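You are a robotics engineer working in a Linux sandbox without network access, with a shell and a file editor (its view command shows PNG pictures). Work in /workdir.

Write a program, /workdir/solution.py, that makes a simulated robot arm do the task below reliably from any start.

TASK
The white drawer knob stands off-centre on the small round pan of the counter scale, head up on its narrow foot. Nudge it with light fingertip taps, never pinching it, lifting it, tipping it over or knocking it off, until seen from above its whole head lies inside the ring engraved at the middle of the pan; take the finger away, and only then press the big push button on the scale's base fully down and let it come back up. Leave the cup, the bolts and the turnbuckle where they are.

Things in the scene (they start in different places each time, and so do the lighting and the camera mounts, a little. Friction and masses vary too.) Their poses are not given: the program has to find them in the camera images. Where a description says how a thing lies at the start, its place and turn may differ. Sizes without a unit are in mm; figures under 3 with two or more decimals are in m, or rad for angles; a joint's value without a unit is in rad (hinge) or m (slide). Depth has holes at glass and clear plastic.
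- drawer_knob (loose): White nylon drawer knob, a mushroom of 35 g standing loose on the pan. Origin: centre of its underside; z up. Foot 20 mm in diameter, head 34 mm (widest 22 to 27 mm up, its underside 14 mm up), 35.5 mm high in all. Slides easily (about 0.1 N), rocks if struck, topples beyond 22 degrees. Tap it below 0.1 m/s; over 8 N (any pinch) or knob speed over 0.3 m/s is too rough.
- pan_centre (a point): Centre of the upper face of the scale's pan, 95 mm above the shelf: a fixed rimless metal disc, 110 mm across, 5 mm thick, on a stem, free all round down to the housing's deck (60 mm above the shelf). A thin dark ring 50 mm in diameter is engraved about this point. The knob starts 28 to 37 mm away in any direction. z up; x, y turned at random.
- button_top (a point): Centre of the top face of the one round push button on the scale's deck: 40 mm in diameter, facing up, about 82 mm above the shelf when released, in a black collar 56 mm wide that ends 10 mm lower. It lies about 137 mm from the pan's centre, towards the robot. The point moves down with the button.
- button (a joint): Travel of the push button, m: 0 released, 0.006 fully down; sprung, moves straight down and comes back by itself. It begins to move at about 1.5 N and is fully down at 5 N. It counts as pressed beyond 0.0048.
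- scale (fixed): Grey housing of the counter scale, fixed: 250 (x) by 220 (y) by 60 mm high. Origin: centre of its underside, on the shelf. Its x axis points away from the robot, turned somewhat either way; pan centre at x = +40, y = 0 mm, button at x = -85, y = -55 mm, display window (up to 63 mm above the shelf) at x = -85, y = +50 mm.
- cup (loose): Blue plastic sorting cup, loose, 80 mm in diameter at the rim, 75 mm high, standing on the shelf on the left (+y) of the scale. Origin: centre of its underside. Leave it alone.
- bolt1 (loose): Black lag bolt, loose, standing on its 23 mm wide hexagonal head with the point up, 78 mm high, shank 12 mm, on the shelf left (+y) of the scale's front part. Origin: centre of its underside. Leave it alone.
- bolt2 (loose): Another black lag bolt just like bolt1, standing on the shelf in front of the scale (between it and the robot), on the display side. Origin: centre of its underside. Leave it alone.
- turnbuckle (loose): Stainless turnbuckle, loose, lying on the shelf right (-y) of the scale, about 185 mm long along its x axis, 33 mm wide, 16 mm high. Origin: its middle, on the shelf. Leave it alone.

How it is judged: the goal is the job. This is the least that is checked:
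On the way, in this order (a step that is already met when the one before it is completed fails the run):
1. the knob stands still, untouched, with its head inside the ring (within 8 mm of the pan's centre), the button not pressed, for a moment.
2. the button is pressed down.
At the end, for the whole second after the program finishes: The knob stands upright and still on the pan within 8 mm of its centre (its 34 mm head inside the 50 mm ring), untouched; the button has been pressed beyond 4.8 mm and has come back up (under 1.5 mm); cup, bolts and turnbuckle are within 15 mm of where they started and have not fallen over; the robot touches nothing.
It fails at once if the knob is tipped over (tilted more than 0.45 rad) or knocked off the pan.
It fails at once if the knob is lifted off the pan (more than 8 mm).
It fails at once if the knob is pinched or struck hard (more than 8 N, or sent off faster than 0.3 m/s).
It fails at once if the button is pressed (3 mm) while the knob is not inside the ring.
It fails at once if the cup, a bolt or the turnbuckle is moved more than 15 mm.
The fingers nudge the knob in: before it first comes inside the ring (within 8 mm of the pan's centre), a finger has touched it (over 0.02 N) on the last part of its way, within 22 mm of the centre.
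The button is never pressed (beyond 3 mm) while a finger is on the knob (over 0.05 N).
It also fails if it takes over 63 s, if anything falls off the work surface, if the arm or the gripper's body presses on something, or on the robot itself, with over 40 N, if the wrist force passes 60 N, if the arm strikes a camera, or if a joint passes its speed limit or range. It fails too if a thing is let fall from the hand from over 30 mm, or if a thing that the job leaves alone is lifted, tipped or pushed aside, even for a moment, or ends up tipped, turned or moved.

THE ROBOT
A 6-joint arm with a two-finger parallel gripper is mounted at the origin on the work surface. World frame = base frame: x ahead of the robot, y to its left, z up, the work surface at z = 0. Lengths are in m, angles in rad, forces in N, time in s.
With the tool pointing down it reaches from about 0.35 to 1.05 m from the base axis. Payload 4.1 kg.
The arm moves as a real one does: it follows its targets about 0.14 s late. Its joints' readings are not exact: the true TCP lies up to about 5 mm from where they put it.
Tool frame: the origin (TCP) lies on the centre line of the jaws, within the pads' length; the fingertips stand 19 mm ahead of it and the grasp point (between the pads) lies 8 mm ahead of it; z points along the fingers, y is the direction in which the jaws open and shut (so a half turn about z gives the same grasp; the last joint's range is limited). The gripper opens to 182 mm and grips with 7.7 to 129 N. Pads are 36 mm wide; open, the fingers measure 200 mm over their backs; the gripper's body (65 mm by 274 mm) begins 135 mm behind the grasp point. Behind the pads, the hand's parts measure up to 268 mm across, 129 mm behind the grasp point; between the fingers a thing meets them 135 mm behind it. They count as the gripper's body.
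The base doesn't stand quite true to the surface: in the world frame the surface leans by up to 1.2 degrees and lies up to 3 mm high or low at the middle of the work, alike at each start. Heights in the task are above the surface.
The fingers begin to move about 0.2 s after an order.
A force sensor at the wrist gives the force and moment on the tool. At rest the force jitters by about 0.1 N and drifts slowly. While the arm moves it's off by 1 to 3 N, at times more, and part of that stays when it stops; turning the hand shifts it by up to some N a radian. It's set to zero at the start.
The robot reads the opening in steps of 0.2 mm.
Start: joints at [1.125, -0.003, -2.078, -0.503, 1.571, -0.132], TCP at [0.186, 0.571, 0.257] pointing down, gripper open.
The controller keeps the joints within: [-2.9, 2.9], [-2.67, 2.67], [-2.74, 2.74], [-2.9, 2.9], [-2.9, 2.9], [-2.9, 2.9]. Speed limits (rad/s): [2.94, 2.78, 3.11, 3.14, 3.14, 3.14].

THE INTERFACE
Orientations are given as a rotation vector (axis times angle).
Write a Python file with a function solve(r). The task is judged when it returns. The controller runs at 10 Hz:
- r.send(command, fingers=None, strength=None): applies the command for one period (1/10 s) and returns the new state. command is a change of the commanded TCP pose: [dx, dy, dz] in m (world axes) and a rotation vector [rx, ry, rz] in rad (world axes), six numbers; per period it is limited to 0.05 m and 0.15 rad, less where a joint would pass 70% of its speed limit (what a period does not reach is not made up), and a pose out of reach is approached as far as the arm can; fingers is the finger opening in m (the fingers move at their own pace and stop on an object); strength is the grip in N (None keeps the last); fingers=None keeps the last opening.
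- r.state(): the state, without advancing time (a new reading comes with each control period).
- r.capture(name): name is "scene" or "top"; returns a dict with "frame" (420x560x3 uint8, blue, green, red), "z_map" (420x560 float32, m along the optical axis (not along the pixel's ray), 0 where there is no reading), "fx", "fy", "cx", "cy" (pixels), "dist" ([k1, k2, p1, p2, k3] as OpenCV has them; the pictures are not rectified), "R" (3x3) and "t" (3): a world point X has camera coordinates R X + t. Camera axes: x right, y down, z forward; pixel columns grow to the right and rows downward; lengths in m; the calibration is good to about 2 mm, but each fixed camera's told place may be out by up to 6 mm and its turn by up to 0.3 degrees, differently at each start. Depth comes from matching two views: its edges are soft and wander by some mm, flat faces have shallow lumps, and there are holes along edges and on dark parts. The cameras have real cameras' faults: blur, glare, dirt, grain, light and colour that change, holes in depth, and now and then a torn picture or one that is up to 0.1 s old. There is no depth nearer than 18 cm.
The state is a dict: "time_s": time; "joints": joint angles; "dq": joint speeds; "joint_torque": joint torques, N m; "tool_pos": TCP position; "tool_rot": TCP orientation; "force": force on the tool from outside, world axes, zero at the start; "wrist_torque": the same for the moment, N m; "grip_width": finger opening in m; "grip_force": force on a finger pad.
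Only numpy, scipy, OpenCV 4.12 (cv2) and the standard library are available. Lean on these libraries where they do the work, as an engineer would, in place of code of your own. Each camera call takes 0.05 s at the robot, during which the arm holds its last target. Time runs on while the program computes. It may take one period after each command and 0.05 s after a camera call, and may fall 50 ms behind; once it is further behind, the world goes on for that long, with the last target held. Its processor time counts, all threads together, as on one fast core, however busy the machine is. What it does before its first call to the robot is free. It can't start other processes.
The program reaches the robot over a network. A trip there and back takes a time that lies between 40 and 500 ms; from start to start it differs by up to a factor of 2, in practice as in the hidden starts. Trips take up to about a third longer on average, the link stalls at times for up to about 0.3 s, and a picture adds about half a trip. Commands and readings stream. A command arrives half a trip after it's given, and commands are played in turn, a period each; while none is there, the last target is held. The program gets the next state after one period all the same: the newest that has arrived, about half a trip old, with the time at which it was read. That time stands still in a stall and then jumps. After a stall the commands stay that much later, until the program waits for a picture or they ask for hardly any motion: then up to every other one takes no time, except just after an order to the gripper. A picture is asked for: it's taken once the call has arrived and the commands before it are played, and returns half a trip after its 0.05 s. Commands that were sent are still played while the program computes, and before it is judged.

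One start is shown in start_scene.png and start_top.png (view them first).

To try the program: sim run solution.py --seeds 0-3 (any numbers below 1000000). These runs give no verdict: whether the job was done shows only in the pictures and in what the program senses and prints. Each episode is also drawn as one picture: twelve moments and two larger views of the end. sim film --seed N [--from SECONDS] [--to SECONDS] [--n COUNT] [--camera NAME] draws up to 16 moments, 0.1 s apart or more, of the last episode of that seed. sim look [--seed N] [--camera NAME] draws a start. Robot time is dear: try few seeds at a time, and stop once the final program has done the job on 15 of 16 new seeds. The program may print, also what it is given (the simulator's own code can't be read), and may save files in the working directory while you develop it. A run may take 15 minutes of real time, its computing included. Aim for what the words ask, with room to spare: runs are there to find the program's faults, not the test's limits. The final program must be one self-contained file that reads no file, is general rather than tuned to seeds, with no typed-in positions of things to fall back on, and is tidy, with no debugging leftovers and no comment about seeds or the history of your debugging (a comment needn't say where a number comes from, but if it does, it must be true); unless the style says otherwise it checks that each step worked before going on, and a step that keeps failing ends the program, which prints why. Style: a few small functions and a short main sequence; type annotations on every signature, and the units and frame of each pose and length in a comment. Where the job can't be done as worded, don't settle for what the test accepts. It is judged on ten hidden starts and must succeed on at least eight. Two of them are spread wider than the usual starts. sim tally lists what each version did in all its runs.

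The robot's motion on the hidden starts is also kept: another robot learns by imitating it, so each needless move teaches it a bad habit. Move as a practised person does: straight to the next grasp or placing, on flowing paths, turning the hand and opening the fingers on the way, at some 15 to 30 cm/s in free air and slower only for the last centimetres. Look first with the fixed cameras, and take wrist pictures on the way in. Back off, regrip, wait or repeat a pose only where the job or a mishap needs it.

View /workdir/start_scene.png

View /workdir/start_top.png

```bash
cd /workdir; ls -la; sim --help; sim run --help; sim film --help; sim look --help; nproc
```

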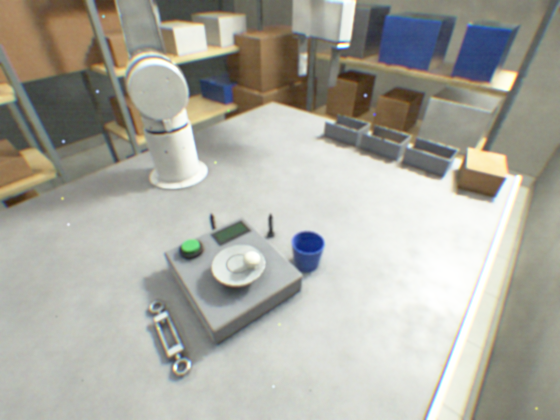

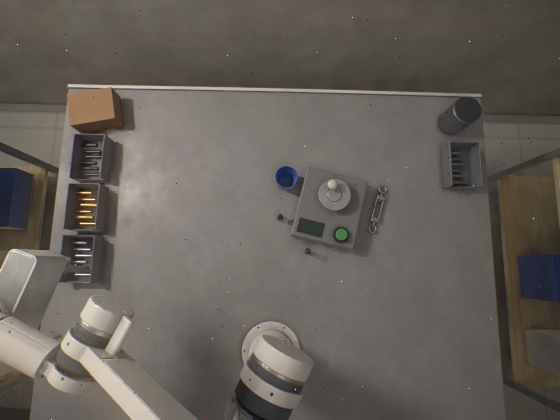

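```text
total 544
drwxr-xr-x  3 agent agent   4096 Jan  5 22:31 .
drwxr-xr-x 23 root  root    4096 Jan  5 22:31 ..
drwxr-xr-x  2 agent agent   4096 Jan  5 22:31 pics
-rw-r--r--  1 agent agent 286202 Jan  1  1970 start_scene.png
-rw-r--r--  1 agent agent 256647 Jan  1  1970 start_top.png
usage: sim [-h] {run,look,film,tally} ...

positional arguments:
  {run,look,film,tally}

options:
  -h, --help            show this help message and exit
usage: sim run [-h] [--seeds SEEDS] [--film] program

positional arguments:
  program

options:
  -h, --help     show this help message and exit
  --seeds SEEDS
  --film
usage: sim film [-h] [--seed SEED] [--from START] [--to STOP] [--n N]
                [--camera CAMERA]

options:
  -h, --help       show this help message and exit
  --seed SEED
  --from START
  --to STOP
  --n N
  --camera CAMERA
usage: sim look [-h] [--seed SEED] [--camera CAMERA]

options:
  -h, --help       show this help message and exit
  --seed SEED
  --camera CAMERA
4
```

```bash
cd /workdir; mkdir -p dev data; cat > dev/grab.py <<'E'
import numpy as np, pickle, time, os
def solve(r):
    s=r.state(); print(s)
    caps=[]
    for i in range(3):
        for n in ("scene","top"):
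            c=r.capture(n); c['name']=n; caps.append(c); print(n, r.state()['time_s'])
    for c in caps[:2]: print({k:v for k,v in c.items() if k not in('frame','z_map')}, -np.array(c['R']).T@c['t'])
    k=len([f for f in os.listdir('/workdir/data') if f.startswith('g')])
    pickle.dump(caps,open(f'/workdir/data/g{int(time.time()*1000)%10**8}.pkl','wb'))
E
time sim run dev/grab.py --seeds 0-5; ls data pics
```

```text
seed 0: ran (2.14 s)
  peaks (forces smoothed over 0.04 s; joint_speed as a share of its limit): {'wrist_N': 0.03, 'joint_speed': 0.0}
  printed:
    {'time_s': 0.0, 'joints': array([ 1.12447877, -0.00297413, -2.07830806, -0.50315447,  1.57080338,
           -0.13156772]), 'dq': array([ 0.00022565, -0.00028144, -0.00093881, -0.00020469, -0.00036518,
           -0.00024558]), 'joint_torque': array([-2.07571120e-01, -3.93961743e+01,  3.73569384e+01, -6.49880943e+00,
           -2.16289461e-02,  1.31294252e-02]), 'tool_pos': array([0.18557332, 0.57013555, 0.25679963]), 'tool_rot': array([ 2.54161846e+00,  1.84544746e+00, -1.91521078e-03]), 'force': array([0., 0., 0.]), 'wrist_torque': array([-4.50735426e-05, -6.34199144e-04,  3.83633658e-04]), 'grip_force': 0.0, 'grip_width': 0.182063}
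    scene 0.1167
    top 0.25
    scene 0.3917
    top 0.5333
    scene 0.675
    top 0.8167
    {'fx': 292.5, 'fy': 292.5, 'cx': 281.25, 'cy': 214.75, 'dist': array([-0.0298,  0.    ,  0.    ,  0.    ,  0.    ]), 'R': array([[ 0.79287847,  0.6092902 , -0.01044942],
           [ 0.38639275, -0.5159306 , -0.76453663],
           [-0.47121585,  0.60214705, -0.64449558]]), 't': array([-0.37722912, -0.13105537,  1.05586741]), 'name': 'scene'} [ 0.84727715 -0.47356091  0.57636342]
    {'fx': 344.40875, 'fy': 343.95374999999996, 'cx': 277.53999999999996, 'cy': 210.83, 'dist': array([-0.04968,  0.05976, -0.0006 ,  0.00123, -0.02101]), 'R': array([[-0.00724346, -0.99992278,  0.01009787],
           [-0.98433893,  0.00535114, -0.17620512],
           [ 0.17613747, -0.01121607, -0.98430168]]), 't': array([-0.01564302,  0.4988609 ,  1.13468809]), 'name': 'top'} [ 0.2910738  -0.00558455  1.2049352 ]
seed 1: ran (2.17 s)
  peaks (forces smoothed over 0.04 s; joint_speed as a share of its limit): {'wrist_N': 0.03, 'joint_speed': 0.0}
  printed:
    {'time_s': 0.0, 'joints': array([ 1.1245103 , -0.00294523, -2.07835204, -0.50318586,  1.57081229,
           -0.1314843 ]), 'dq': array([-2.76850019e-04,  7.27895425e-05, -8.31636545e-04,  6.74893613e-05,
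            1.03311228e-03,  3.88454758e-04]), 'joint_torque': array([-2.00522825e-01, -3.94387953e+01,  3.73730250e+01, -6.49398256e+00,
            1.42875991e-02,  3.03958216e-02]), 'tool_pos': array([0.18554675, 0.57012957, 0.25676323]), 'tool_rot': array([ 2.54165660e+00,  1.84537445e+00, -1.97910291e-03]), 'force': array([0., 0., 0.]), 'wrist_torque': array([0.00735073, 0.0049002 , 0.00276984]), 'grip_force': 0.0, 'grip_width': 0.182063}
    scene 0.1083
    top 0.2583
    scene 0.4
    top 0.55
    scene 0.6917
    top 0.8333
    {'fx': 292.5, 'fy': 292.5, 'cx': 281.25, 'cy': 214.75, 'dist': array([-0.0298,  0.    ,  0.    ,  0.    ,  0.    ]), 'R': array([[ 0.80555228,  0.59251082, -0.00405649],
           [ 0.35366954, -0.48630421, -0.79901569],
           [-0.47539813,  0.64221425, -0.60129649]]), 't': array([-0.38886063, -0.11140365,  1.04563445]), 'name': 'scene'} [ 0.84974031 -0.49529328  0.53814565]
    {'fx': 344.40875, 'fy': 343.95374999999996, 'cx': 277.53999999999996, 'cy': 210.83, 'dist': array([-0.04968,  0.05976, -0.0006 ,  0.00123, -0.02101]), 'R': array([[-0.01981818, -0.99979621,  0.0038453 ],
           [-0.98266693,  0.01876932, -0.18442729],
           [ 0.18431753, -0.00743366, -0.98283864]]), 't': array([0.00587307, 0.49502602, 1.15459683]), 'name': 'top'} [0.27374966 0.00516346 1.2260561 ]
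seed 2: ran (2.16 s)
  peaks (forces smoothed over 0.04 s; joint_speed as a share of its limit): {'wrist_N': 0.03, 'joint_speed': 0.0}
  printed:
    {'time_s': 0.0, 'joints': array([ 1.12455275, -0.00294415, -2.07833176, -0.50315741,  1.57077798,
           -0.131459  ]), 'dq': array([-0.00036747, -0.0003809 ,  0.00025097,  0.00035991,  0.00068102,
           -0.00077989]), 'joint_torque': array([-2.07454358e-01, -3.94674457e+01,  3.73556682e+01, -6.49945738e+00,
           -1.86797159e-02, -2.32843065e-02]), 'tool_pos': array([0.18553246, 0.57013458, 0.25676835]), 'tool_rot': array([ 2.54161275e+00,  1.84537594e+00, -1.96614348e-03]), 'force': array([0., 0., 0.]), 'wrist_torque': array([-0.00011284,  0.0010679 ,  0.0008053 ]), 'grip_force': 0.0, 'grip_width': 0.182063}
    scene 0.1167
    top 0.2583
    scene 0.4
    top 0.5417
    scene 0.6917
    top 0.8333
    {'fx': 292.5, 'fy': 292.5, 'cx': 281.25, 'cy': 214.75, 'dist': array([-0.0298,  0.    ,  0.    ,  0.    ,  0.    ]), 'R': array([[ 0.78506468,  0.61865417, -0.03066713],
           [ 0.38025131, -0.52043428, -0.76456334],
           [-0.48896053,  0.58857046, -0.64381863]]), 't': array([-0.37376099, -0.14316804,  1.06060798]), 'name': 'scene'} [ 0.86646181 -0.46752328  0.56191596]
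    {'fx': 344.40875, 'fy': 343.95374999999996, 'cx': 277.53999999999996, 'cy': 210.83, 'dist': array([-0.04968,  0.05976, -0.0006 ,  0.00123, -0.02101]), 'R': array([[ 0.01464093, -0.9992452 ,  0.03598162],
           [-0.98359342, -0.02086398, -0.17918894],
           [ 0.1798044 , -0.03276779, -0.98315647]]), 't': array([-0.02632862,  0.50161072,  1.1598307 ]), 'name': 'top'} [0.28522381 0.02216194 1.2311255 ]
seed 3: ran (1.97 s)
  peaks (forces smoothed over 0.04 s; joint_speed as a share of its limit): {'wrist_N': 0.03, 'joint_speed': 0.0}
  printed:
    {'time_s': 0.0, 'joints': array([ 1.12452217, -0.00294983, -2.07836326, -0.50316099,  1.57085473,
           -0.13150092]), 'dq': array([-4.87134536e-04,  3.07760203e-04, -1.31599710e-04,  5.04557064e-04,
            9.71655094e-05, -6.09248201e-04]), 'joint_torque': array([-2.34657910e-01, -3.95155810e+01,  3.73483458e+01, -6.46299272e+00,
           -3.34211096e-03, -4.53267005e-03]), 'tool_pos': array([0.18552312, 0.57012568, 0.25675375]), 'tool_rot': array([ 2.54164837e+00,  1.84542369e+00, -2.05435333e-03]), 'force': array([0., 0., 0.]), 'wrist_torque': array([-0.00578682,  0.00090638,  0.00441144]), 'grip_force': 0.0, 'grip_width': 0.182063}
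    scene 0.0917
    top 0.2083
    scene 0.3167
    top 0.425
    scene 0.5417
    top 0.65
    {'fx': 292.5, 'fy': 292.5, 'cx': 281.25, 'cy': 214.75, 'dist': array([-0.0298,  0.    ,  0.    ,  0.    ,  0.    ]), 'R': array([[ 0.78766605,  0.61588617, -0.0163226 ],
           [ 0.38387531, -0.51132145, -0.76888889],
           [-0.48189413,  0.59936183, -0.63917403]]), 't': array([-0.37524139, -0.14612891,  1.0667012 ]), 'name': 'scene'} [ 0.86569722 -0.48295285  0.56332591]
    {'fx': 344.40875, 'fy': 343.95374999999996, 'cx': 277.53999999999996, 'cy': 210.83, 'dist': array([-0.04968,  0.05976, -0.0006 ,  0.00123, -0.02101]), 'R': array([[ 0.02312008, -0.9997315 ,  0.00154668],
           [-0.98844445, -0.02309083, -0.14981447],
           [ 0.14980996,  0.00193492, -0.98871292]]), 't': array([-0.00343151,  0.47951983,  1.17346382]), 'name': 'top'} [0.29826149 0.00537137 1.23206315]
seed 4: ran (1.99 s)
  peaks (forces smoothed over 0.04 s; joint_speed as a share of its limit): {'wrist_N': 0.03, 'joint_speed': 0.0}
  printed:
    {'time_s': 0.0, 'joints': array([ 1.12451774, -0.0029439 , -2.07834066, -0.5031357 ,  1.57081887,
           -0.13150307]), 'dq': array([-2.17139339e-04,  1.16766004e-04, -4.17808742e-04, -2.26622317e-04,
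           -9.46700079e-05, -7.27303282e-05]), 'joint_torque': array([-2.13122684e-01, -3.94926641e+01,  3.73482002e+01, -6.48656810e+00,
           -4.77471544e-02, -1.76577440e-02]), 'tool_pos': array([0.18553676, 0.57012345, 0.25675807]), 'tool_rot': array([ 2.54162162e+00,  1.84539989e+00, -2.03939961e-03]), 'force': array([0., 0., 0.]), 'wrist_torque': array([ 0.00102654, -0.00191997,  0.0089845 ]), 'grip_force': 0.0, 'grip_width': 0.182063}
    scene 0.1
    top 0.2083
    scene 0.3333
    top 0.4417
    scene 0.5583
    top 0.675
    {'fx': 292.5, 'fy': 292.5, 'cx': 281.25, 'cy': 214.75, 'dist': array([-0.0298,  0.    ,  0.    ,  0.    ,  0.    ]), 'R': array([[ 0.77640867,  0.62985192, -0.02182057],
           [ 0.37465245, -0.48911577, -0.78765558],
           [-0.50677917,  0.60336748, -0.61572929]]), 't': array([-0.36957335, -0.10410181,  1.06026991]), 'name': 'scene'} [ 0.86326465 -0.45787374  0.56277856]
    {'fx': 344.40875, 'fy': 343.95374999999996, 'cx': 277.53999999999996, 'cy': 210.83, 'dist': array([-0.04968,  0.05976, -0.0006 ,  0.00123, -0.02101]), 'R': array([[ 0.01170092, -0.99991825, -0.00515625],
           [-0.98257183, -0.01054094, -0.18558419],
           [ 0.18551467,  0.0072379 , -0.98261484]]), 't': array([-0.00478618,  0.49814616,  1.15724004]), 'name': 'top'} [ 0.27483538 -0.00791084  1.22954461]
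seed 5: ran (1.97 s)
  peaks (forces smoothed over 0.04 s; joint_speed as a share of its limit): {'wrist_N': 0.03, 'joint_speed': 0.0}
  printed:
    {'time_s': 0.0, 'joints': array([ 1.12452454, -0.00297734, -2.07834886, -0.50320909,  1.57082486,
           -0.13154269]), 'dq': array([ 5.97311494e-05,  7.11587217e-04, -5.65384922e-04, -5.50829801e-04,
            4.64670048e-04, -2.57005942e-04]), 'joint_torque': array([-2.09907714e-01, -3.95522345e+01,  3.73156452e+01, -6.47158740e+00,
           -5.64706720e-02,  1.52603455e-02]), 'tool_pos': array([0.18553969, 0.57014307, 0.25678938]), 'tool_rot': array([ 2.54162114e+00,  1.84548965e+00, -1.90774968e-03]), 'force': array([0., 0., 0.]), 'wrist_torque': array([-0.0086466 , -0.0030411 , -0.00073768]), 'grip_force': 0.0, 'grip_width': 0.182063}
    scene 0.0917
    top 0.2083
    scene 0.3167
    top 0.425
    scene 0.5417
    top 0.65
    {'fx': 292.5, 'fy': 292.5, 'cx': 281.25, 'cy': 214.75, 'dist': array([-0.0298,  0.    ,  0.    ,  0.    ,  0.    ]), 'R': array([[ 0.80095068,  0.59871959,  0.00358669],
           [ 0.37724773, -0.50000178, -0.77953985],
           [-0.46493243,  0.62572604, -0.62634237]]), 't': array([-0.39471017, -0.12659491,  1.05302652]), 'name': 'scene'} [ 0.8534872  -0.48588308  0.56228505]
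    {'fx': 344.40875, 'fy': 343.95374999999996, 'cx': 277.53999999999996, 'cy': 210.83, 'dist': array([-0.04968,  0.05976, -0.0006 ,  0.00123, -0.02101]), 'R': array([[-0.01585597, -0.99956329,  0.02493643],
           [-0.98495882,  0.01132293, -0.17241783],
           [ 0.17206018, -0.02729521, -0.98470821]]), 't': array([-0.00892481,  0.48898843,  1.14998657]), 'name': 'top'} [0.28362507 0.01693143 1.2169341 ]
6 run
data:
g88308387.pkl
g88308700.pkl
g88308842.pkl
g88309013.pkl
g88311535.pkl
g88311777.pkl

pics:

real	0m7.358s
user	0m0.023s
sys	0m0.004s
```

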